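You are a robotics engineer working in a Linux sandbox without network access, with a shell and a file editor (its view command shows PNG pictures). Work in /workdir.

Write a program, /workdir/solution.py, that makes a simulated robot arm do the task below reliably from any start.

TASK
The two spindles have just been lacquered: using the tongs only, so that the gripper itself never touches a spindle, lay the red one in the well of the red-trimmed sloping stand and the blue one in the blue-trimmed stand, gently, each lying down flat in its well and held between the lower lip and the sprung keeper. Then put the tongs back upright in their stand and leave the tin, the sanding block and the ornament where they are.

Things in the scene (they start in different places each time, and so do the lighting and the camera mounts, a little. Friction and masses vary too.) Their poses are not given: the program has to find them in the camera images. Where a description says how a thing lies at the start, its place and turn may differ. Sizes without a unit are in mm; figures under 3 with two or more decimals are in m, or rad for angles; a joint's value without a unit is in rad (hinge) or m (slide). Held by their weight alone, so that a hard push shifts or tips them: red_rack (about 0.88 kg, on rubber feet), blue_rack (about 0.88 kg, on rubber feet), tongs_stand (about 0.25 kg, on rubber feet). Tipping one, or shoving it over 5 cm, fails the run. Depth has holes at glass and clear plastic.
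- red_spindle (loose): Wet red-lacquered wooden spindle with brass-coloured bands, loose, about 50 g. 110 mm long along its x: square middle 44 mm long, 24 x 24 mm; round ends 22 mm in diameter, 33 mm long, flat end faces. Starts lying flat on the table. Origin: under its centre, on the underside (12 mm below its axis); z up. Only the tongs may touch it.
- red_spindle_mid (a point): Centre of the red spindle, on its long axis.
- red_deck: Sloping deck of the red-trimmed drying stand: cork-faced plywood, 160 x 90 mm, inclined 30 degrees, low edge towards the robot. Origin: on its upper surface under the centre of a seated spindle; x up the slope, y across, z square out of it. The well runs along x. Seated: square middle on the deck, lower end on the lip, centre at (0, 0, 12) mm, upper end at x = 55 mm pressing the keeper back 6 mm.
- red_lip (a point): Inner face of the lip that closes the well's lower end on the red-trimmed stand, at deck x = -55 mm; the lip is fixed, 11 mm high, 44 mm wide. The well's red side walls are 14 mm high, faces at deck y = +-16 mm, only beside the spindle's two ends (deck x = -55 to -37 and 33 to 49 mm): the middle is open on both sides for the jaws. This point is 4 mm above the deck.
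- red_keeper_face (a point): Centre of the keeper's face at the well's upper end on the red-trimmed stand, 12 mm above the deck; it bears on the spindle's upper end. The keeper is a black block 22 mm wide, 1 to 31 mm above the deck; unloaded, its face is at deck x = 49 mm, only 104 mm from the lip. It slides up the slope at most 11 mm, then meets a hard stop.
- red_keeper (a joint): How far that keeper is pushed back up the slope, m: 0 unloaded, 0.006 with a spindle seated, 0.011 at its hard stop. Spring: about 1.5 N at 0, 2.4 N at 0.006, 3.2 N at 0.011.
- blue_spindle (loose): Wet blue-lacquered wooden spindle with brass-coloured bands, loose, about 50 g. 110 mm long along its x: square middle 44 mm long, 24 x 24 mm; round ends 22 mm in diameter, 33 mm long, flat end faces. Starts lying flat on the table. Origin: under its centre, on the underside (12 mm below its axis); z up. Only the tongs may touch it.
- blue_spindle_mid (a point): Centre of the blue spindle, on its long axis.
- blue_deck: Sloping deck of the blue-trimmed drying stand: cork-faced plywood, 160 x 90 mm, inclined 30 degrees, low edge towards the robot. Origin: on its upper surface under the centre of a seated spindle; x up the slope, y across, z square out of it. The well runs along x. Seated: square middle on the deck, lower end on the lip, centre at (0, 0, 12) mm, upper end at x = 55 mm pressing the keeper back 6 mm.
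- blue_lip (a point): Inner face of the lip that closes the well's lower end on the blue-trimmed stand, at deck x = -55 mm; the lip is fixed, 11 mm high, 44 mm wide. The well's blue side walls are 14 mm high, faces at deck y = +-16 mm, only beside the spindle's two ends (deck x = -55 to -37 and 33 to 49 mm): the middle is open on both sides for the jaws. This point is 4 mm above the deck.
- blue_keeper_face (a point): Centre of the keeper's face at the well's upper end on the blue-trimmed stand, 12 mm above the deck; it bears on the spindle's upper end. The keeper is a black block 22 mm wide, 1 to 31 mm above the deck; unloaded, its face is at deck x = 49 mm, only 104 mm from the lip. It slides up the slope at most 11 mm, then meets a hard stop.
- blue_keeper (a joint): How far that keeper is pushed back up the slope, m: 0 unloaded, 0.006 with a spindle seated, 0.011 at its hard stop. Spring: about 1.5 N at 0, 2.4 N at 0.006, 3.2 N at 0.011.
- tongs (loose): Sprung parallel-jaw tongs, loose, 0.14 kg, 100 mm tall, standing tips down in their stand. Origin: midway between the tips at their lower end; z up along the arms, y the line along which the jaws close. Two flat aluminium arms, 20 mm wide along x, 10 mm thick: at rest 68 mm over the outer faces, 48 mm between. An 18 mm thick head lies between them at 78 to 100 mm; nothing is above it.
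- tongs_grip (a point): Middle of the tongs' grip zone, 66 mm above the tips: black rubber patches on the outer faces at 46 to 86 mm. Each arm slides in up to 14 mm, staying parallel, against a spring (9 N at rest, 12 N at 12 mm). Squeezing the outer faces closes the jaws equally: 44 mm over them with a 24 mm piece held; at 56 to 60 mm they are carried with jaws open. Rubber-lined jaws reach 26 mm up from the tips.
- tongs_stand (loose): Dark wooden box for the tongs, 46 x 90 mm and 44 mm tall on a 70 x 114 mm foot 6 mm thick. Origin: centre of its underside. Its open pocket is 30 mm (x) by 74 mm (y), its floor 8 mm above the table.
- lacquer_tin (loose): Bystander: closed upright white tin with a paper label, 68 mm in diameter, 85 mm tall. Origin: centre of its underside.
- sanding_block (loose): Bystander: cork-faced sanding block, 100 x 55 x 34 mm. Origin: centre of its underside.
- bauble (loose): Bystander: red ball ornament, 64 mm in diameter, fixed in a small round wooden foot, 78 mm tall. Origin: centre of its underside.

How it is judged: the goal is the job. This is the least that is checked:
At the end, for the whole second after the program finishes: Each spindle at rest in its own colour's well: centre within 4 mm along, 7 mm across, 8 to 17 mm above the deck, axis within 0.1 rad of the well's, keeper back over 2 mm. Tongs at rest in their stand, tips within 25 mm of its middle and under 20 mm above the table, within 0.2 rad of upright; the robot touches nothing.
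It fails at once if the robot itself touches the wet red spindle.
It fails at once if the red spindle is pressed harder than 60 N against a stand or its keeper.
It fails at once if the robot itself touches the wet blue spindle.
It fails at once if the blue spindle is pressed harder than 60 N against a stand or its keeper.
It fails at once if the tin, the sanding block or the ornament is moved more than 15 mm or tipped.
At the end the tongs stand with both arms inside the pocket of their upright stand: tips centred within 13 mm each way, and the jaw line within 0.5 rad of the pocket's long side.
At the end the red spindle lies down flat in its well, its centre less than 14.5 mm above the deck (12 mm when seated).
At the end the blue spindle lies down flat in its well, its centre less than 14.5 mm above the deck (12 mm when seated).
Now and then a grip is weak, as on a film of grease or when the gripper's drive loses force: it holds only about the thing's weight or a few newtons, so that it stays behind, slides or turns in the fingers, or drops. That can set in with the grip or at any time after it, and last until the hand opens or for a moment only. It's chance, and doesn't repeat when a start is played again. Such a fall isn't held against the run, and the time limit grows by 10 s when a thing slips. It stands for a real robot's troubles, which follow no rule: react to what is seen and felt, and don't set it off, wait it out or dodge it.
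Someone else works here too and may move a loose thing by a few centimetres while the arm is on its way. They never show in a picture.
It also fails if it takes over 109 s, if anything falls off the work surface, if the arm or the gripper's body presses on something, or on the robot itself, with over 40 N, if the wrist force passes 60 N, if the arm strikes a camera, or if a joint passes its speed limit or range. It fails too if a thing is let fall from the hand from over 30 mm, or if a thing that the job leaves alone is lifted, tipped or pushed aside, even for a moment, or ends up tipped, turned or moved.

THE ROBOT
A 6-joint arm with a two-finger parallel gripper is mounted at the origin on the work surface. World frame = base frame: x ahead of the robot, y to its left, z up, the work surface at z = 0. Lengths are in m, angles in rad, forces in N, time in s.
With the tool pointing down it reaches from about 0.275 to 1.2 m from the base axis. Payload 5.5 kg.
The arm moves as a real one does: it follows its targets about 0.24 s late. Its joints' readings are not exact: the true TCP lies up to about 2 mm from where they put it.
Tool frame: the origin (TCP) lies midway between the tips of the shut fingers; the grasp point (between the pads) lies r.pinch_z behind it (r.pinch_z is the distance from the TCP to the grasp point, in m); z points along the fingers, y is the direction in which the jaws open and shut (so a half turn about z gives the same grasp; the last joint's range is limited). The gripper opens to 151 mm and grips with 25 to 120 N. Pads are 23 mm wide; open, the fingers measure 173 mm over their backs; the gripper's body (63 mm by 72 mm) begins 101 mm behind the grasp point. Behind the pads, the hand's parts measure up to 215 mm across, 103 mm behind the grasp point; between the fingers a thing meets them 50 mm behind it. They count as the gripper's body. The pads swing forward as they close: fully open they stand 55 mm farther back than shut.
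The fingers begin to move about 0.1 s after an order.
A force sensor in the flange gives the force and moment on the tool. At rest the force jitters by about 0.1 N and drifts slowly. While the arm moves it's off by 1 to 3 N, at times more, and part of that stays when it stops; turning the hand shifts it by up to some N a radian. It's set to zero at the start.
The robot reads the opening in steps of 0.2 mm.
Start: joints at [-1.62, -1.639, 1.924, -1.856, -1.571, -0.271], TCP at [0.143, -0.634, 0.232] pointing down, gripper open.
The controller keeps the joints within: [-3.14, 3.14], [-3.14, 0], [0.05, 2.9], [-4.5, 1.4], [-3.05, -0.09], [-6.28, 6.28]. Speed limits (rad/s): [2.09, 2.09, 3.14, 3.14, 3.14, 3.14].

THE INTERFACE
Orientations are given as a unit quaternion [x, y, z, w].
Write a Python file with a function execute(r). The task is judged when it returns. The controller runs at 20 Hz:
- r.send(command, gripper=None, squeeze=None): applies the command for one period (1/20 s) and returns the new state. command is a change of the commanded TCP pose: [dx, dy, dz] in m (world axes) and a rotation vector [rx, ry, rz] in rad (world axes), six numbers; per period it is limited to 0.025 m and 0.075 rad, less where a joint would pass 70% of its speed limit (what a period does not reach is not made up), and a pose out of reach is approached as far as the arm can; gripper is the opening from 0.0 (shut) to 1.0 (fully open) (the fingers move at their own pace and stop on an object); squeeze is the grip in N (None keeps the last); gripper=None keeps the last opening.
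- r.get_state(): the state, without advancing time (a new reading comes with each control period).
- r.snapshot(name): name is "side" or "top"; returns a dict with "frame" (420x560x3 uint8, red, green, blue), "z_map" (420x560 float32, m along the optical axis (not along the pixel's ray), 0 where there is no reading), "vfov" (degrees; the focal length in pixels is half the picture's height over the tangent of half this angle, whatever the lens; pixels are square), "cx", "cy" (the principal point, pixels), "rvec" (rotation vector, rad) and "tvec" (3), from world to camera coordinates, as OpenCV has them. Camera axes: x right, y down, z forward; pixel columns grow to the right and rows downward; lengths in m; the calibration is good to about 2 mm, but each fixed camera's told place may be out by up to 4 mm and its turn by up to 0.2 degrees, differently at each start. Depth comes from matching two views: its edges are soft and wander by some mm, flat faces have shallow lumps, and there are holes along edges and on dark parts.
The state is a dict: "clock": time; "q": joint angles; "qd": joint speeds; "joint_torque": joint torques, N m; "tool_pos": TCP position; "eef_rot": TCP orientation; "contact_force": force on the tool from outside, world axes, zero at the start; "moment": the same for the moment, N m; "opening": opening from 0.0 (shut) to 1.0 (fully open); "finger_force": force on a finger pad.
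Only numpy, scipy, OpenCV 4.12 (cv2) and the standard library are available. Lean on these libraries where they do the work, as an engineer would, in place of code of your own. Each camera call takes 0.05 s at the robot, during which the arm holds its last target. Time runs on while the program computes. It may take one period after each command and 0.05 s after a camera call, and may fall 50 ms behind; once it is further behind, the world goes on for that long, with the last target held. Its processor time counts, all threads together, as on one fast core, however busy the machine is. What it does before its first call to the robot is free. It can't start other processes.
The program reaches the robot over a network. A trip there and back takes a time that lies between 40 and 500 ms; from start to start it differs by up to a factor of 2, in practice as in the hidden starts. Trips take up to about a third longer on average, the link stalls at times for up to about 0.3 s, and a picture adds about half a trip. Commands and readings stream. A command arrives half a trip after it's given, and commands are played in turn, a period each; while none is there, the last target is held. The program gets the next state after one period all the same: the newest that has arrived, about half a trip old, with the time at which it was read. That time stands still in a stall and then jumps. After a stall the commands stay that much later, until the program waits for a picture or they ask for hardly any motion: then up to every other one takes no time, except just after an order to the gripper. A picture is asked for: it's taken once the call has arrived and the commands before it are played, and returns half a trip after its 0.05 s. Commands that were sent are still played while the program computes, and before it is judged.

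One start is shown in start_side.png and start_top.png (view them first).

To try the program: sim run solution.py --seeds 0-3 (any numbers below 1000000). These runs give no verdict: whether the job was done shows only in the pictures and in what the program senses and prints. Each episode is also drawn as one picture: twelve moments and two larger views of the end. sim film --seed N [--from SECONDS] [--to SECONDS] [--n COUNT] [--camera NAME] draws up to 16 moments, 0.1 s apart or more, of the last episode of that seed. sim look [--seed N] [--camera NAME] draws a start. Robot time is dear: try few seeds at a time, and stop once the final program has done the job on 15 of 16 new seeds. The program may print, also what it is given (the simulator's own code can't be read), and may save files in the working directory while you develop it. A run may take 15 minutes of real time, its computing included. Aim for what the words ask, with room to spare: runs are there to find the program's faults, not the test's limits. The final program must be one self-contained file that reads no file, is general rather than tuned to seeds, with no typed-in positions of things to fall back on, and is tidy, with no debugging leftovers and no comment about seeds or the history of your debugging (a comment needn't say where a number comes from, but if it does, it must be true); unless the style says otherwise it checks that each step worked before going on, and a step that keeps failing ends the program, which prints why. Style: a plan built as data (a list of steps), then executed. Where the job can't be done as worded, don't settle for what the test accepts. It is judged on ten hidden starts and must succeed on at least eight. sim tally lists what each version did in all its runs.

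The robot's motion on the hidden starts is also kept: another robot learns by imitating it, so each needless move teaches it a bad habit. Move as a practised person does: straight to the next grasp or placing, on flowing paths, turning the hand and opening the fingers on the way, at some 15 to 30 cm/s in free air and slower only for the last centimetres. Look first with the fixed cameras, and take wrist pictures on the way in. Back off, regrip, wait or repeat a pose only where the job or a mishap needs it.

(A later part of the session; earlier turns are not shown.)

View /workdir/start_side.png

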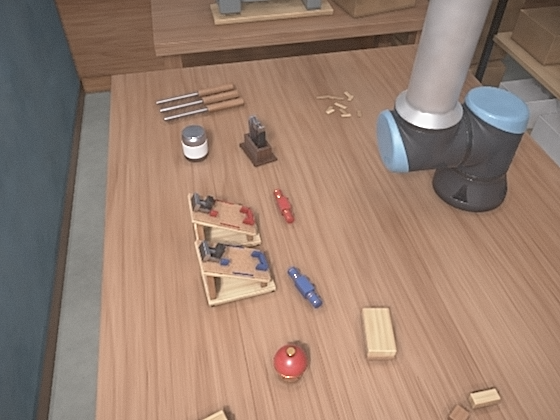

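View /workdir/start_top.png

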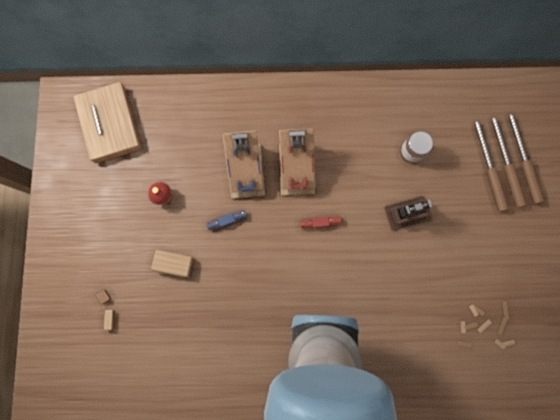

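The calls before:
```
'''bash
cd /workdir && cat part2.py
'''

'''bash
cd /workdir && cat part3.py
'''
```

```text


# -------------------------------------------------------------------------------------------------------- arm

SPEED, TURN_ARM, ACCELERATION = 0.28, 0.2, 0.7      # a turn of 1 rad takes as long as a move of TURN_ARM
BASE_RATE = 0.9
WRIST = (0, 0, 0.4)                                 # in the hand frame


def route(poses):
    """Closely spaced coords along straight legs through the poses, with the corners rounded."""
    corners = np.array([coords(T) for T in poses])
    corners[:, 3:] = np.unwrap(corners[:, 3:], axis=0)
    t = np.linspace(0, 1, 30)[:, None]
    path = [corners[:1]]
    for before, corner, after in zip(corners, corners[1:], corners[2:]):
        a, b = (corner + (end - corner) * min(0.5, 0.12 / (norm((end - corner)[:3]) + 1e-9)) for end in (before, after))
        path.append((1 - t) ** 2 * a + 2 * t * (1 - t) * corner + t ** 2 * b)
    path = np.vstack(path + [corners[-1:]])
    distance = np.r_[0, np.cumsum(norm(np.diff(path, axis=0) * np.repeat([1, TURN_ARM], 3), axis=1) + 1e-9)]
    even = np.linspace(0, distance[-1], max(int(distance[-1] / 0.002), 8))
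    return np.column_stack([np.interp(even, distance, column) for column in path.T]), even


def timed(path, distance, speed):
    """The path sampled once a period, slowed for its ends, its bends and the base joint."""
    step = distance[1]
    bend = norm(np.gradient(np.gradient(path[:, :3], step, axis=0), step, axis=0), axis=1)
    wrist = path[:, :3] + Rotation.from_euler("ZYX", path[:, 3:]).apply(WRIST)
    swing = np.abs(np.gradient(np.unwrap(np.arctan2(wrist[:, 1], wrist[:, 0])), step))
    limit = np.minimum(speed / np.maximum(1, swing * speed / BASE_RATE), np.sqrt(ACCELERATION / (bend + 1e-9))) ** 2
    limit[[0, -1]] = 0
    squared = (limit + 2 * ACCELERATION * np.abs(distance[:, None] - distance)).min(1)
    clock = np.r_[0, np.cumsum(2 * step / (np.sqrt(squared[1:]) + np.sqrt(squared[:-1])))]
    gone = np.interp(np.arange(-2 * PERIOD, clock[-1] + 3 * PERIOD, PERIOD), clock, distance)
    gone = np.convolve(gone, np.ones(3) / 3, "valid")[1:]
    return np.column_stack([np.interp(gone, distance, column) for column in path.T]), gone


class Arm:
    """Moves the hand frame. `watch` is called with every new reading and may raise a Mishap."""

    def __init__(self, r, watch):
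        self.r, self.watch = r, watch
        self.state = r.get_state()
        self.target = self.pose
        self.width = self.ordered = FULL_WIDTH
        self.motion = np.zeros(6)
        self.delay = 0.6        # from giving a command to reading its result; measured on long moves
        self.tare()

    @property
    def pose(self):
        T = shift(*self.state["tool_pos"])
        T[:3, :3] = Rotation.from_quat(self.state["eef_rot"]).as_matrix() @ TURN_OVER
        return T

    @property
    def opening(self):
        return self.state["opening"] * FULL_WIDTH

    @property
    def force(self):
        return self.state["contact_force"] - self.rest_force

    @property
    def moment(self):
        return self.state["moment"] - self.rest_moment

    def tare(self):
        self.rest_force, self.rest_moment = np.array(self.state["contact_force"]), np.array(self.state["moment"])

    def send(self, T, watched=True):
        turn = Rotation.from_matrix(T[:3, :3] @ self.target[:3, :3].T).as_rotvec()
        self.motion = np.r_[T[:3, 3] - self.target[:3, 3], turn]
        order = None if self.width == self.ordered else self.width / FULL_WIDTH
        self.state = self.r.send(self.motion, gripper=order, squeeze=None if order is None else SQUEEZE)
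        self.target, self.ordered = T, self.width
        if watched:
            self.watch()

    def hold(self, periods, until=lambda: False):
        """Keep still for so many periods, or until the condition holds; says whether it did."""
        for _ in range(periods):
            if until():
                return True
            self.send(self.target)
        return until()

    def brake(self):
        while norm(self.motion) > MM:
            T = shift(*0.6 * self.motion[:3]) @ self.target
            T[:3, :3] = Rotation.from_rotvec(0.6 * self.motion[3:]).as_matrix() @ T[:3, :3]
            self.send(T, watched=False)

    def glide(self, poses, speed=SPEED, widths=(), limit=np.inf):
        """One flowing move through the poses; `widths` lists (distance gone, opening to order).

        Gives up the move and returns False if the force passes `limit`."""
        points, gone = timed(*route([self.target, *poses]), speed)
        delays = []
        for i, p in enumerate(points):
            self.width = next((width for where, width in reversed(widths) if gone[i] >= where), self.width)
            self.send(pose(p[:3], *p[3:]))
            if norm(self.force) > limit:
                return False
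            delays.append(i - np.argmin(norm(points[:, :3] - self.state["tool_pos"], axis=1)))
        if norm(points[-1, :3] - points[0, :3]) > 0.25:
            self.delay = np.clip(np.median(delays[len(delays) // 2:]) * PERIOD, 0.3, 1.0)
        return True

    def feel(self, move, lead, touched, free=0.0, finish=False):
        """Creep along `move` until touched(); says whether that came about.

        Past the first `free` metres the target keeps within `lead` of the last reading, which bounds the overshoot.
        With `finish` it waits for the readings from the end of the move."""
        start, length = self.target, norm(move)
        direction, done = move / length, 0.0
        for _ in range(int(4 * length / lead * self.delay / PERIOD) + 40):
            reached = (self.state["tool_pos"] - start[:3, 3]) @ direction
            if touched():
                return True
            if done >= length and (not finish or reached > length - 0.0006):
                break
            pace = max(lead / self.delay, np.sqrt(0.3 * max(free - done, 0))) * PERIOD
            done = max(done, min(done + pace, length, max(free, reached + lead)))
            self.send(shift(*direction * done) @ start)
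        return False

    def close(self, widths, rise):
        """Order one opening a period, while the hand rises to make up for the pads' forward swing."""
        raised = self.target @ shift(z=rise)
        for i, self.width in enumerate(widths):
            self.send(raised if i >= len(widths) - 3 else self.target)

    def effort(self, hand):
        """How awkward it is to go to this pose: by the turn, the last joint's range and the room for the wrist."""
        turn = wrap(coords(hand)[3] - coords(self.target)[3])
        last_joint = abs(self.state["q"][5] - turn)
        return abs(turn) + 0.03 * last_joint ** 2 + 9 * (last_joint > 5) + 9 * cramped(hand)

    def nearer(self, T, held):
        """The hand pose that brings a thing, posed `held` in the hand, to T or to its half turn."""
        return min((T @ inv(held), T @ HALF_TURN @ inv(held)), key=self.effort)

    def on_target(self):
        return norm(self.pose - self.target) < 0.015 and norm((self.pose - self.target)[:3, 3]) < 0.002

    def arrive(self):
        """Wait for the arm to reach its target, making up for what the controller may have left out of a move."""
        goal = self.target
        for _ in range(TRIES):
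            if self.hold(30, self.on_target):
                self.hold(3)
                return self.tare()
            print("  clipped", (self.pose - self.target)[:3, 3])  #DEBUG
            self.target = self.pose
            self.glide([goal], 0.1)
        raise GiveUp("the arm does not reach its target")

    def picture(self, name, offset):
        """A picture taken with the arm at rest; it is asked for while the last millimetres are being covered."""
        self.hold(30, lambda: norm((self.pose - self.target)[:3, 3]) < 0.005)
        shot = self.r.snapshot(name)
        self.state = self.r.get_state()
        if not self.on_target():
            print("  unsettled", (self.pose - self.target)[:3, 3])  #DEBUG
            self.arrive()
            shot = self.r.snapshot(name)
        return View(name, shot, offset)


def cramped(hand):
    """Whether the wrist would come too near the robot's base."""
    return norm((hand @ shift(*WRIST))[:2, 3]) < 0.32


class Relief:
    """Heights of what stands on the table, for keeping paths clear."""

    CELL, SIZE = 0.005, 520

    def __init__(self):
        self.heights = np.zeros((self.SIZE, self.SIZE), np.float32)

    def cells(self, points):
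        return tuple(np.clip((points[..., :2] / self.CELL).astype(int) + self.SIZE // 2, 0, self.SIZE - 1).T)

    def add(self, points):
        layer = np.zeros_like(self.heights)
        np.maximum.at(layer, self.cells(points), points[:, 2])
        self.heights = np.maximum(self.heights, cv2.dilate(layer, np.ones((7, 7))))

    def highest(self, point, radius):
        i, j = self.cells(point)
        n = int(radius / self.CELL)
        return self.heights[i - n:i + n + 1, j - n:j + n + 1].max()

    def clearance(self, points):
        return (points[:, 2] - self.heights[self.cells(points)]).min(initial=np.inf)
```

```text
# -------------------------------------------------------------------------------------------------------- job

COLOURS = ("red", "blue")
GRIP_STEPS = np.array([MM, MM, MM, MM, 0.02, MM, MM, 0.02])     # camera error (2), grip (3), bite (3)


class Job:
    """What is known about the scene and the grip, and the steps that can be taken."""

    def __init__(self, r):
        self.arm, self.pinch_z = Arm(r, self.watch_grip), r.pinch_z
        self.lookout = self.arm.pose        # from here the arm hides nothing
        self.first_top = self.backdrop = None
        self.relief = Relief()
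        self.offset, self.aligned = np.zeros(3), False      # the side camera's error against the robot
        self.racks, self.spindles, self.stand = {}, {}, None
        self.seated, self.checked = set(), set()
        self.loose = None                   # how and where the tongs rest on the table, if they do
        self.has_tongs, self.load = False, None
        self.grip = np.zeros(3)             # the tongs in the fingers: x, z and pitch away from the ideal
        self.bite = np.zeros(3)             # the spindle in the jaws, likewise
        self.surveyed = False
        self.doubt = False                  # the grip must be measured from a good side
        self.slipped = False                # the tongs must be gripped anew
        self.handled = False                # the tongs may no longer stand in the middle of their pocket
        self.just_measured = False
        self.side_eye = None
        self.slack = 0
        self.way_out = np.zeros(3)          # the straight move that frees the hand from where it is

    # ---- the grip

    def tongs_in_hand(self, width, grip=None):
        x, z, pitch = self.grip if grip is None else grip
        return pose((0, 0, self.pinch_z + pad_swing(width)), pitch=pitch) @ shift(x, 0, z - GRIP_ZONE)

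    def spindle_in_hand(self, grip=None, bite=None):
        x, z, pitch = self.bite if bite is None else bite
        return self.tongs_in_hand(LOADED, grip) @ pose((x, 0, RADIUS - TIP_GAP + z), pitch=pitch)

    def held_scene(self, eye, hand, grip=None, bite=None):
        width, tongs = self.arm.opening, []
        if self.has_tongs:
            load = spindle_scene(self.load, hand @ self.spindle_in_hand(grip, bite)) if self.load else []
            tongs = tongs_scene(eye, hand @ self.tongs_in_hand(width, grip), max(width, 0.044), load)
        return hand_scene(eye, hand, width, tongs)

    def watch_grip(self):
        """Notice from the fingers when the tongs or the spindle are gone."""
        arm = self.arm
        empty = self.has_tongs and arm.state["finger_force"] < 0.5 and arm.opening < 0.066
        self.slack = self.slack + 1 if empty else 0
        if self.slack > 3:
            stayed_behind = not self.load and norm(arm.pose[:2, 3] - self.stand[:2]) < 0.05
            self.surveyed &= stayed_behind
            self.has_tongs, self.load, self.doubt, self.slipped = False, None, False, False
            raise Mishap("the tongs have slipped out of the fingers")
        if self.load and not 0.039 < arm.opening < 0.048:
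            self.load, self.surveyed, self.doubt, self.slipped = None, False, True, True
            arm.width = CARRY
            raise Mishap("the spindle has slipped out of the jaws")

    # ---- looking

    def survey(self):
        """Find everything with both cameras."""
        top, side = self.arm.picture("top", np.zeros(3)), self.arm.picture("side", self.offset)
        cloud = top.cloud()
        racks, stand = rough_racks(cloud), rough_stand(top, cloud)
        if len(racks) != 2 or stand is None:
            raise Mishap("the drying stands and the tongs are not all seen")

        def measure(scene_of, guess, height, turn):
            from_top = fit([top], scene_of, locate(top, scene_of, guess, height, 0.015, (0, -turn, turn))[0])
            return (from_top + fit([side], scene_of, from_top)) / 2

        def blueness(p):
            return tint(Canvas(side, [([box((-64, -37), (-22, 22), (0, 14), "blue")], deck_pose(p))], 4).image, "blue").sum()

        for colour, guess in zip(COLOURS, sorted(racks, key=blueness)):
            self.racks[colour] = measure(lambda eye, p: rack_scene(eye, colour, deck_pose(p)), guess, DECK_HEIGHT, 0.08)
            guess = rough_spindle(top, cloud, colour, cloud[..., 2] > 0.04)
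            if guess is None:
                raise Mishap(f"the {colour} spindle is not seen")
            p = measure(lambda eye, p: spindle_scene(colour, on_table(p, RADIUS)), guess[[0, 1, 3]], RADIUS, 0.05)
            self.spindles[colour] = on_table(p, RADIUS)
        self.stand = measure(full_stand_scene, stand, POCKET_RIM, 0.15)
        self.first_top, self.backdrop = top, side.image
        points = cloud[(cloud[..., 2] > 0.028) & (cloud[..., 2] < 0.17) & (norm(cloud[..., :2], axis=2) > 0.35)]
        points[norm(points[:, :2] - self.stand[:2], axis=1) < 0.06, 2] = POCKET_RIM
        self.relief.add(points)
        self.surveyed = True

    def search_again(self):
        """Clear the cameras' view and find where things have got to."""
        arm = self.arm
        self.travel(arm.nearer(self.lookout, np.eye(4)), np.zeros(3), [(0.03, CARRY if self.has_tongs else WIDE)])
        top, side = views = arm.picture("top", np.zeros(3)), arm.picture("side", self.offset)
        differences = []
        for colour in COLOURS:
            from_top, self.racks[colour] = (fit([view], lambda eye, p: rack_scene(eye, colour, deck_pose(p)),
                                                self.racks[colour], spread=0.01) for view in views)
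            differences.append((self.racks[colour] - from_top)[:2])
        top.eye = top.eye + np.r_[np.median(differences, 0), 0]
        cloud, first_cloud = top.cloud(), self.first_top.cloud()
        self.seated = {colour for colour in COLOURS if self.lies_seated(views, colour)}
        self.checked = set(self.seated)
        self.spindles.update({colour: deck_pose(self.racks[colour]) @ shift(z=RADIUS) for colour in self.seated})
        for colour in set(COLOURS) - self.seated:
            trim = (tint(self.first_top.image, colour) > 0.2) & ~(first_cloud[..., 2] < 0.04)
            guess = rough_spindle(top, cloud, colour, trim)
            if guess is None:
                raise Mishap(f"the {colour} spindle is not seen")
            self.spindles[colour] = self.place_spindle(views, colour, guess)
        empty = self.has_tongs or not holds_tongs(side, self.stand) and not holds_tongs(top, self.stand)
        self.find_stand(side, [], empty_stand_scene if empty else full_stand_scene)
        self.loose = self.find_tongs(top, side) if empty and not self.has_tongs else None
        self.surveyed = True

    def place_spindle(self, views, colour, guess):
        """The pose of a spindle that lies on the table or, anyhow, on a drying stand."""
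        if guess[2] < 0.02 and abs(guess[4]) < 0.15:
            p = fit(views, lambda eye, p: spindle_scene(colour, on_table(p, RADIUS)), guess[[0, 1, 3]])
            return on_table(p, RADIUS)
        under = min(COLOURS, key=lambda name: norm(self.racks[name][:2] - guess[:2]))
        deck = deck_pose(self.racks[under])

        def pose_of(p):
            T = pose(p[:3], *p[3:])
            _, y, z = (deck[:3, 2] if p[2] > 0.05 else UP) @ T[:3, :3]
            return T @ pose(roll=np.arctan2(-y, z))

        def scene_of(eye, p):
            return rack_scene(eye, under, deck, spindle_scene(colour, pose_of(p)))

        heights = [guess + (0, 0, dz, 0, pitch) for dz in np.arange(-0.012, 0.013, 0.004) for pitch in (0, -0.15, 0.15)]
        T = pose_of(fit(views, scene_of, best_match(views[1], scene_of, heights, self.backdrop), (MM, MM, MM, 0.02, 0.02), rounds=15))
        print("  on rack", coords(inv(deck) @ T) * 1e3)  #DEBUG
        return T

    def find_tongs(self, top, side):
        """How and where the tongs rest on the table."""
        views, options = (top, side), []
        earlier = [paint_out(view, image, self.spindles.values()) for view, image in zip(views, (self.first_top.image, self.backdrop))]
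        for xy, lie in product(rough_tongs(top, earlier[0]), LIES):
            scene_of = partial(loose_tongs_scene, lie)
            guess = locate(top, scene_of, np.r_[xy, 0], 0.03, 0.04, np.arange(0, np.pi, 0.17))[0]
            for turn in (0, np.pi):
                p = fit(views, scene_of, guess + (0, 0, turn), rounds=10)
                costs = sum(mismatch(view, [scene_of(view.eye, p), []], image) for view, image in zip(views, earlier))
                options.append((costs[1] - costs[0], lie, p))
        print("  loose", [(round(float(g)), lie) for g, lie, p in options])  #DEBUG
        gain, lie, p = max(options, key=lambda option: option[0], default=(0, None, None))
        if gain < (100 if lie == "upright" and holds_tongs(side, p) else 300):
            raise Mishap("the tongs are not seen resting on the table")
        return lie, p

    def lies_seated(self, views, colour):
        """Whether the pictures show the spindle lying down in its well."""
        def scene_of(eye, p):
            spindle = deck_pose(p) @ pose((p[3], 0, RADIUS + p[4]), pitch=p[5])
            return rack_scene(eye, colour, deck_pose(p), spindle_scene(colour, spindle), True)

        start = np.r_[self.racks[colour], 0, 0, 0]
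        axis = np.array([(deck_pose(start) @ shift(x, 0, RADIUS))[:3, 3] for x in np.linspace(-0.02, 0.02, 5)])
        pixels = [view.image[tuple(view.project(axis).round().astype(int).T[::-1])] for view in views]
        print("  tint", tint(np.array(pixels), colour).mean(1))  #DEBUG
        if tint(np.array(pixels), colour).mean(1).max() < 0.4:
            return False
        p = fit(views, scene_of, start, (MM, MM, 0.02) * 2, np.array([0.003, 0.003, 0.005, 0.01, 0.01, 0.2]), rounds=5)
        print("  seat", colour, (p[3:] * 1e3).round(1))  #DEBUG
        return abs(p[3]) < 0.004 and p[4] < 0.003 and abs(p[5]) < 0.045

    def find_stand(self, view, hand, scene_of):
        """Measure the tongs stand again; returns how far it lies from where it was thought to be."""
        old = self.stand
        guess, score = locate(view, scene_of, old, 0.03, 0.06, (0, -0.15, 0.15, -0.3, 0.3), darkness)
        if score < 0.4:
            self.surveyed = False
            raise Mishap("the tongs stand is not where it was")
        self.stand = fit([view], scene_of, guess, front=hand)
        print("  stand", round(score, 2), ((self.stand - old) * 1e3).round(1), ((self.stand - guess) * 1e3).round(1))  #DEBUG
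        return norm((self.stand - old)[:2])

    def look(self, good_side=False, edge_on=False):
        """Take a side picture, line the camera up with the hand and see how things sit in the hand.

        A slip is measured if the tongs show a good side or hold a spindle; otherwise it can only be suspected, and
        edge-on only as a slide. Returns the picture and the hand's scene."""
        arm = self.arm
        view = arm.picture("side", self.offset)
        arm.tare()
        hand, count = arm.pose, 8 if self.load else 5 if self.has_tongs else 2
        start = np.r_[0, 0, self.grip, self.bite][:count]
        spread = np.array([0.001, 0.001, 0.001, 0.0004, 0.006, 0.003, 0.0003, 0.01])[:count]

        def scene_of(eye, p):
            p = np.r_[p, np.zeros(8 - count)]
            return self.held_scene(eye, moved(hand, p[:2] @ view.axes[:2]), p[2:5], p[5:])

        def search(index, pairs, margin=0):
            candidates = np.tile(start, (len(pairs) + 1, 1))
            candidates[1:, index:index + 2] = pairs
            return best_match(view, scene_of, candidates, self.backdrop, margin)

        if not self.aligned:
            start, spread[:2] = search(0, list(product(np.linspace(-0.006, 0.006, 5), repeat=2))), 0.004
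        if edge_on:
            spread[2:5] *= 0.05
        if self.has_tongs and (good_side or not self.just_measured):
            slides, turns = np.arange(-0.048, 0.013, 0.006), np.arange(-0.96, 0.97, 0.12)
            z, pitch = self.grip[1:]
            pairs = [(z + slide, pitch) for slide in slides[:8]]
            pairs += [] if edge_on else [(z, pitch + turn) for turn in turns[2:-2] if abs(turn) > 0.01]
            if good_side or (search(3, pairs, 25) != start).any():
                if not good_side and not self.load:
                    self.doubt = True
                    raise Mishap("the tongs seem to have shifted in the fingers")
                start, spread[3:5] = search(3, list(product(slides, turns))), (0.003, 0.05)
        p = np.r_[fit([view], scene_of, start, GRIP_STEPS[:count], spread, rounds=5), np.zeros(8 - count)]
        error = p[:2] @ view.axes[:2]
        view.eye, self.offset, self.aligned = view.eye - error, self.offset - error, True
        self.grip, self.bite = p[2:5], p[5:]
        print("  look", (self.offset * 1e3).round(1), (p * 1e3).round(1), round(arm.state["clock"], 2))  #DEBUG
        self.slipped |= abs(self.grip[1]) > 0.007 or abs(self.grip[2]) > 0.12
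        self.side_eye, self.just_measured = view.eye, good_side
        return view, self.held_scene(view.eye, hand)

    # ---- moving

    def travel(self, goal, way_in, widths=()):
        """Leave along the way out, pass over whatever is between, and come to `goal` from goal + way_in."""
        here, speed = self.arm.target, SPEED
        if min(here[2, 2], goal[2, 2]) < 0.83 and norm(here[:3, :3] - goal[:3, :3]) > 0.5:
            # Between steep tilts the hand is set upright for the turn, which keeps the wrist clear of the base.
            ends, speed = [moved(here, self.way_out), moved(goal, way_in)], 0.7 * SPEED
            height = max(0.2, ends[0][2, 3])
            poses = [ends[0], *(pose((*T[:2, 3], height), coords(T)[3]) for T in ends), ends[1], goal]
        elif norm((goal - here)[:2, 3]) < 0.04:
            rise = goal[2, 3] - here[2, 3]
            poses = [moved(here, self.way_out * rise / self.way_out[2]), goal] if self.way_out[2] > 0 and rise > 0.02 else [goal]
        else:
            for rise in np.arange(0, 0.15, 0.01):
                poses = [moved(here, self.way_out + rise * UP), moved(goal, way_in + rise * UP), goal]
                if self.clearance([here, *poses]) > 0.015:
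                    break
        self.arm.glide(poses, speed, widths)
        self.way_out = np.zeros(3)

    def clearance(self, poses):
        """The least height of the hand, or what it holds, over the things between the two ends of a path."""
        low = self.spindle_in_hand() @ shift(z=-RADIUS) if self.has_tongs else np.eye(4)
        reach = 0.055 if self.load else 0.01
        corners = low[:3] @ np.array([(reach, 0, 0, 1), (-reach, 0, 0, 1), (0, 0.03, 0, 1), (0, -0.03, 0, 1)]).T
        path = route(poses)[0][::4]
        path = path[np.minimum(*(norm(path[:, :2] - T[:2, 3], axis=1) for T in (poses[0], poses[-1]))) > 0.025]
        if not len(path):
            return np.inf
        turned = Rotation.from_euler("ZYX", path[:, 3:]).as_matrix() @ corners
< truncated lines 260-328 >
...+ [body])
        points = points @ hand[:3, :3].T + hand[:3, 3]
        over = points[:, 2] - self.relief.heights[self.relief.cells(points)]
        gaps = [over[over < points[:, 2]].min(initial=1)]
        for T in self.spindles.values():
            gaps.append(norm(np.maximum(np.abs(local(T, points)) - (0.055, RADIUS, RADIUS), 0), axis=1).min())
        return min(gaps)

    def right_tongs(self):
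        """Pick the fallen tongs up with the hand leaning over their head, and stand them on a free spot."""
        arm, (lie, p) = self.arm, self.loose
        tongs = on_table(p) @ LIES[lie]
        gripped, closing = (0.068, [0.076, 0.072, 0.069, 0.066, 0.064]) if lie == "flat" else (0.02, [0.028, 0.023, 0.02, 0.015])
        wide, grasps = gripped + 0.016, []
        for lean, along, turn in product(np.radians([45, 35, 55, 25, 15]), (GRIP_ZONE, 0.056, 0.076), (0, np.pi)):
            height = 0.061 if lie != "flat" else self.pinch_z * np.cos(lean) + 0.0115 * np.sin(lean) + 0.004
            pads = pose((*(tongs @ shift(z=along))[:2, 3], height), p[2], lean) @ pose(yaw=turn)
            hand = pads @ shift(z=-self.pinch_z - pad_swing(gripped))
            room = min(self.room(hand, gripped), *(self.room(hand @ shift(z=z), wide) for z in (0, 0.015, 0.03)))
            if room > 0.004 and not cramped(hand):
                grasps.append((0.2 * arm.effort(hand) + abs(lean - np.pi / 4) + 30 * abs(along - GRIP_ZONE) - 50 * min(room, 0.012), hand))
        if not grasps:
            raise GiveUp("the fallen tongs cannot be reached without touching something")
        grasp = min(grasps, key=lambda option: option[0])[1]
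        held = inv(grasp) @ tongs
        spot = self.free_spot(tongs, held, wide)
        print("  right", coords(grasp), spot, self.room(grasp, wide))  #DEBUG

        back = grasp[:3, 2]
        self.travel(moved(grasp, 0.06 * back), 0.03 * back, [(0, wide)])
        arm.arrive()
        self.surveyed = False
        self.descend(grasp, back, 0.07)
        arm.hold(4)
        arm.close(closing, 0.0007)
        if not arm.hold(40, lambda: arm.state["finger_force"] > 5):
            raise Mishap("the fingers did not close on the fallen tongs")
        self.way_out = 0.07 * UP
        self.travel(on_table(spot, 0.012) @ inv(held), 0.05 * UP)
        arm.arrive()
        if arm.state["finger_force"] < 0.5:
            raise Mishap("the tongs have slipped out of the fingers")
        arm.feel(-0.02 * UP, 0.0015, lambda: arm.force[2] > 2.5, free=0.008, finish=True)
        for arm.width in np.linspace(closing[-1], wide + 0.008, 12):
            arm.send(arm.target)
        arm.hold(4)
        arm.glide([arm.target @ shift(z=0.075)], 0.15)
        self.loose, self.surveyed, self.way_out = ("upright", spot), True, 0.03 * UP

    def free_spot(self, tongs, held, width):
        """x, y and yaw at which the tongs, posed `held` in the hand, can be stood up, on the robot's side of the racks."""
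        farthest, spots = min(norm(p[:2]) for p in self.racks.values()) - 0.1, []
        heading = coords(tongs @ inv(held))[3]
        for dx, dy in product(np.arange(-0.24, 0.25, 0.03), repeat=2):
            xy = tongs[:2, 3] + (dx, dy)
            near = [norm(np.maximum(np.abs(local(T, np.r_[xy, RADIUS])) - (0.055, 0, 0), 0)) for T in self.spindles.values()]
            if 0.38 < norm(xy) < farthest and min(near) > 0.08 and self.relief.highest(xy, 0.05) == 0:
                for yaw in np.arange(0, 2 * np.pi, np.pi / 6):
                    hand = on_table((*xy, yaw)) @ inv(held)
                    if not cramped(hand):
                        spots.append((abs(wrap(coords(hand)[3] - heading)) + 5 * np.hypot(dx, dy), *xy, yaw))
        for _, *spot in sorted(spots):
            if self.room(on_table(spot) @ inv(held), width) > 0.015:
                return np.array(spot)
        raise GiveUp("there is no free spot to stand the tongs on")

    def take_loose_tongs(self):
        """Grip the tongs where they stand on the table."""
        def grasp():
            return self.arm.nearer(on_table(p), self.tongs_in_hand(0.068))

        p, scene_of = self.loose[1], partial(loose_tongs_scene, "upright")
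        self.grip, self.slipped = np.zeros(3), False
        self.travel(moved(grasp(), 0.11 * UP), 0.02 * UP, [(0, WIDE)])
        view, hand = self.look()
        if not holds_tongs(view, p):
            self.surveyed = False
            raise Mishap("the tongs are not standing where they were")
        p = fit([view], scene_of, p, spread=np.array([0.002, 0.002, 0.02]), front=hand)
        print("  upright", (p - self.loose[1]) * 1e3)  #DEBUG
        if self.room(grasp(), WIDE) < 0.004:
            raise GiveUp("the tongs cannot be reached without touching something")
        self.descend(grasp())
        self.grip_tongs()

    def measure_grip(self):
        """Show the tongs to the side camera half turned away, so that a slide and a turn can be told apart."""
        here = self.arm.target
        place = here[:3, 3] + self.way_out
        place[2] = max(place[2], self.relief.highest(place, 0.06) + 0.115)
        azimuth = np.arctan2(*(self.side_eye - place)[1::-1])
        goal = min((pose(place, azimuth + turn) for turn in np.pi / 2 + np.array([0.7, -0.7, np.pi + 0.7, np.pi - 0.7])),
                   key=self.arm.effort)
        self.arm.glide([moved(here, 0.7 * self.way_out), goal])
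        self.way_out = np.zeros(3)
        self.look(good_side=True)
        self.doubt = False

    def pick_up(self, colour):
        arm = self.arm
        self.bite = np.zeros(3)

        def grasp():
            return arm.nearer(self.spindles[colour], self.spindle_in_hand())

        def scene_of(eye, p):
            return spindle_scene(colour, on_table(p, RADIUS))

        up = self.spindles[colour][:3, 2]
        for _ in range(TRIES):
            self.travel(moved(grasp(), 0.05 * up), 0.035 * up, [(0.03, CARRY)])
            view, hand = self.look(edge_on=True)
            if arm.opening > CARRY + 0.004:
                self.slipped = True
                raise Mishap("the fingers have lost their force")
            if self.spindles[colour][2, 3] > RADIUS + MM:
                break
            old = coords(self.spindles[colour])[[0, 1, 3]]
            guess, score = locate(view, scene_of, old, RADIUS, 0.06, np.arange(-0.6, 0.61, 0.15), lambda image: tint(image, colour))
            if score < 0.5:
                self.surveyed = False
                raise Mishap(f"the {colour} spindle is not where it was")
            p = fit([view], scene_of, guess, front=hand)
            print("  spindle", round(score, 2), ((p - old) * 1e3).round(1), ((p - guess) * 1e3).round(1))  #DEBUG
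            self.spindles[colour] = on_table(p, RADIUS)
            if norm((p - old)[:2]) < (0.045 if score > 0.7 else 0.015):
                break
        self.descend(grasp(), up)
        arm.hold(3)
        arm.close([0.053, 0.048, 0.045, 0.0435, 0.0425, 0.0417, 0.041, PINCH], 0.0003)
        shut = arm.hold(40, lambda: arm.opening < 0.046 and arm.state["finger_force"] > 0.8 * SQUEEZE)
        print("  bite", arm.opening, arm.force.round(1))  #DEBUG
        if not shut or arm.opening < 0.039:
            self.slipped |= not shut
            self.surveyed &= self.spindles[colour][2, 3] < RADIUS + MM
            self.open_jaws()
            raise Mishap(f"the jaws did not close on the {colour} spindle")
        self.load = colour

    def put_down(self, colour):
        """Lay the spindle back where it was taken from."""
        arm, up = self.arm, self.spindles[colour][:3, 2]
        self.travel(moved(arm.nearer(self.spindles[colour], self.spindle_in_hand()), 0.03 * up), 0.03 * up)
        arm.arrive()
        self.way_out = 0.07 * up
        arm.feel(-0.04 * up, 0.003, lambda: arm.force @ up > 3, free=0.022, finish=True)
        self.open_jaws()
        self.doubt = True

    def lay_in(self, colour):
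        arm = self.arm

        def at(x, z):
            return arm.nearer(deck_pose(self.racks[colour]) @ shift(x, 0, z), self.spindle_in_hand())

        self.travel(at(-0.022, 0.060), deck_pose(self.racks[colour])[:3, :3] @ (-0.025, 0, 0.025))
        view, hand = self.look()
        if self.slipped:
            raise Mishap("the tongs have shifted in the fingers")
        old = self.racks[colour]  #DEBUG
        self.racks[colour] = fit([view], lambda eye, p: rack_scene(eye, colour, deck_pose(p)), self.racks[colour],
                                 spread=0.005, front=hand)
        print("  rack", ((self.racks[colour] - old) * 1e3).round(1))  #DEBUG
        deck = deck_pose(self.racks[colour])
        along, across, normal = deck[:3, :3].T
        self.way_out = 0.05 * normal
        last_free = -0.022

        def centre(hand_pose):
            return local(deck, (hand_pose @ self.spindle_in_hand())[:3, 3])

        def keeper_force():
            return arm.moment @ across / FLANGE_LEVER

        def on_keeper():
            nonlocal last_free
            x, _, z = centre(arm.pose)
            if keeper_force() > 0.9 and z < 0.035:
                return True
            last_free = x
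            return False

        def creep(x, z, lead, **options):
            move = deck[:3, :3] @ ((x, 0, z) - centre(arm.target))
            return norm(move) > 1e-4 and arm.feel(move, lead, lambda: arm.force @ normal > 3.5, **options)

        def fail(reason):
            self.recoil(normal)
            raise Mishap(reason)

        # Slide up the slope, above the lip and the walls, until the keeper is felt; push it 9 mm back from there.
        arm.glide([at(-0.02, 0.027), at(KEEPER_TOUCH - 0.007, 0.027)], speed=0.12)
        if not arm.feel(0.016 * along, 0.009, on_keeper, finish=True):
            fail("the keeper is not felt")
        pushed = np.clip(KEEPER_TOUCH, last_free, centre(arm.pose)[0]) + 0.009
        print("  touch", round(pushed * 1e3 - 9, 1), round((centre(arm.pose)[0] - last_free) * 1e3, 1), centre(arm.target) * 1e3, round(arm.delay, 2))  #DEBUG

        # Lower it behind the lip, let the keeper bring it towards the lip, and set it down on the deck.
        landed = (creep(pushed, 0.027, 0.009) or creep(pushed, 0.018, 0.008, free=0.003)
                  or creep(pushed - 0.0015, 0.0145, 0.005) or creep(pushed - 0.0015, 0.008, 0.0012, finish=True))
        height = centre(arm.pose)[2]
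        print("  landed", landed, centre(arm.pose) * 1e3, round(keeper_force(), 1), arm.force @ deck[:3, :3])  #DEBUG
        if not landed or height > RADIUS + 0.004:
            fail(f"the {colour} spindle did not go down into its well")
        arm.send(moved(arm.target, normal * max(height - centre(arm.target)[2] - 0.0002, 0)))
        arm.hold(2)
        self.seated.add(colour)
        self.spindles[colour] = deck @ shift(z=RADIUS)
        self.relief.add(deck[:3, 3] + 2 * RADIUS * normal + np.linspace(-0.055, 0.055, 12)[:, None] * along)
        self.open_jaws()

    def stow_tongs(self):
        arm = self.arm

        def at(height, width):
            return arm.nearer(on_table(self.stand, height), self.tongs_in_hand(width))

        for _ in range(TRIES):
            self.travel(at(POCKET_RIM + 0.035, CARRY), 0.025 * UP, [(0.03, CARRY)])
            view, hand = self.look()
            if self.find_stand(view, hand, empty_stand_scene) < 0.015:
                break
        for colour in self.seated - self.checked:
            if not self.lies_seated([view], colour):
                self.surveyed = False
                if not self.slipped:
                    raise Mishap(f"the {colour} spindle does not seem to lie in its well")
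        self.way_out = 0.06 * UP
        arm.glide([at(POCKET_RIM + 0.02, arm.opening), at(POCKET_RIM + 0.003, arm.opening)], speed=0.13)
        if (arm.feel(-0.014 * UP, 0.009, lambda: arm.force[2] > 4)
                or not arm.glide([at(POCKET_FLOOR + 0.001, SNUG)], 0.08, [(0.01, SNUG)], limit=6)):
            self.recoil(UP)
            if (arm.pose @ self.tongs_in_hand(SNUG))[2, 3] > POCKET_FLOOR + 0.012:
                self.doubt = True
                raise Mishap("the tongs did not go into their pocket")
        arm.hold(5)
        self.has_tongs, self.slipped, arm.width = False, False, WIDE
        if not arm.hold(40, lambda: arm.opening > 0.075):
            raise GiveUp("the fingers do not open")
        self.way_out = 0.09 * UP

    def withdraw(self):
        self.travel(moved(self.arm.target, 0.11 * UP), np.zeros(3))
        self.tongs_in_stand(*self.look())


# ------------------------------------------------------------------------------------------------------- plan

Step = namedtuple("Step", "name action args", defaults=[()])


def make_plan(job):
    """The steps that are left, as far as they can be told from what is known."""
    if job.first_top is None:
        return [Step("find the things", job.survey)]
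    if job.load and job.slipped:
        return [Step(f"put the {job.load} spindle down", job.put_down, (job.load,))]
    if job.doubt:
        return [Step("measure the grip", job.measure_grip)]
    if job.slipped and job.has_tongs and not (job.surveyed and len(job.seated) == len(COLOURS)):
        return [Step("put the tongs down to grip them anew", job.stow_tongs)]
    if not job.surveyed:
        return [Step("find the things again", job.search_again)]
    if job.loose:
        plan = [] if job.loose[0] == "upright" else [Step("stand the fallen tongs up", job.right_tongs)]
        return plan + [Step("take the tongs from the table", job.take_loose_tongs)]
    left = sorted(set(COLOURS) - job.seated,
                  key=lambda colour: (colour != job.load, norm(job.spindles[colour][:2, 3] - job.stand[:2])))
    plan = [Step("take the tongs", job.take_tongs)] if left and not job.has_tongs else []
    for colour in left:
        if colour != job.load:
            plan.append(Step(f"pick up the {colour} spindle", job.pick_up, (colour,)))
        plan.append(Step(f"lay the {colour} spindle in its well", job.lay_in, (colour,)))
    if left or job.has_tongs:
        plan += [Step("put the tongs back", job.stow_tongs), Step("withdraw", job.withdraw)]
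    return plan


def execute(r):
    job, failures = Job(r), Counter()
    try:
        while plan := make_plan(job):
            for step in plan:
                print(f"{job.arm.state['clock']:5.1f} s: {step.name}")
                r.tag = step.name  #DEBUG
                try:
                    step.action(*step.args)
                except Mishap as mishap:
                    print(f"{job.arm.state['clock']:5.1f} s: {mishap}")
                    job.arm.brake()
                    failures[step.name] += 1
                    if failures[step.name] >= TRIES:
                        raise GiveUp(f"'{step.name}' failed {TRIES} times, at last because {mishap}") from None
                    break
        print("done")
    except GiveUp as reason:
        job.arm.brake()
        print(f"stopped: {reason}")
```

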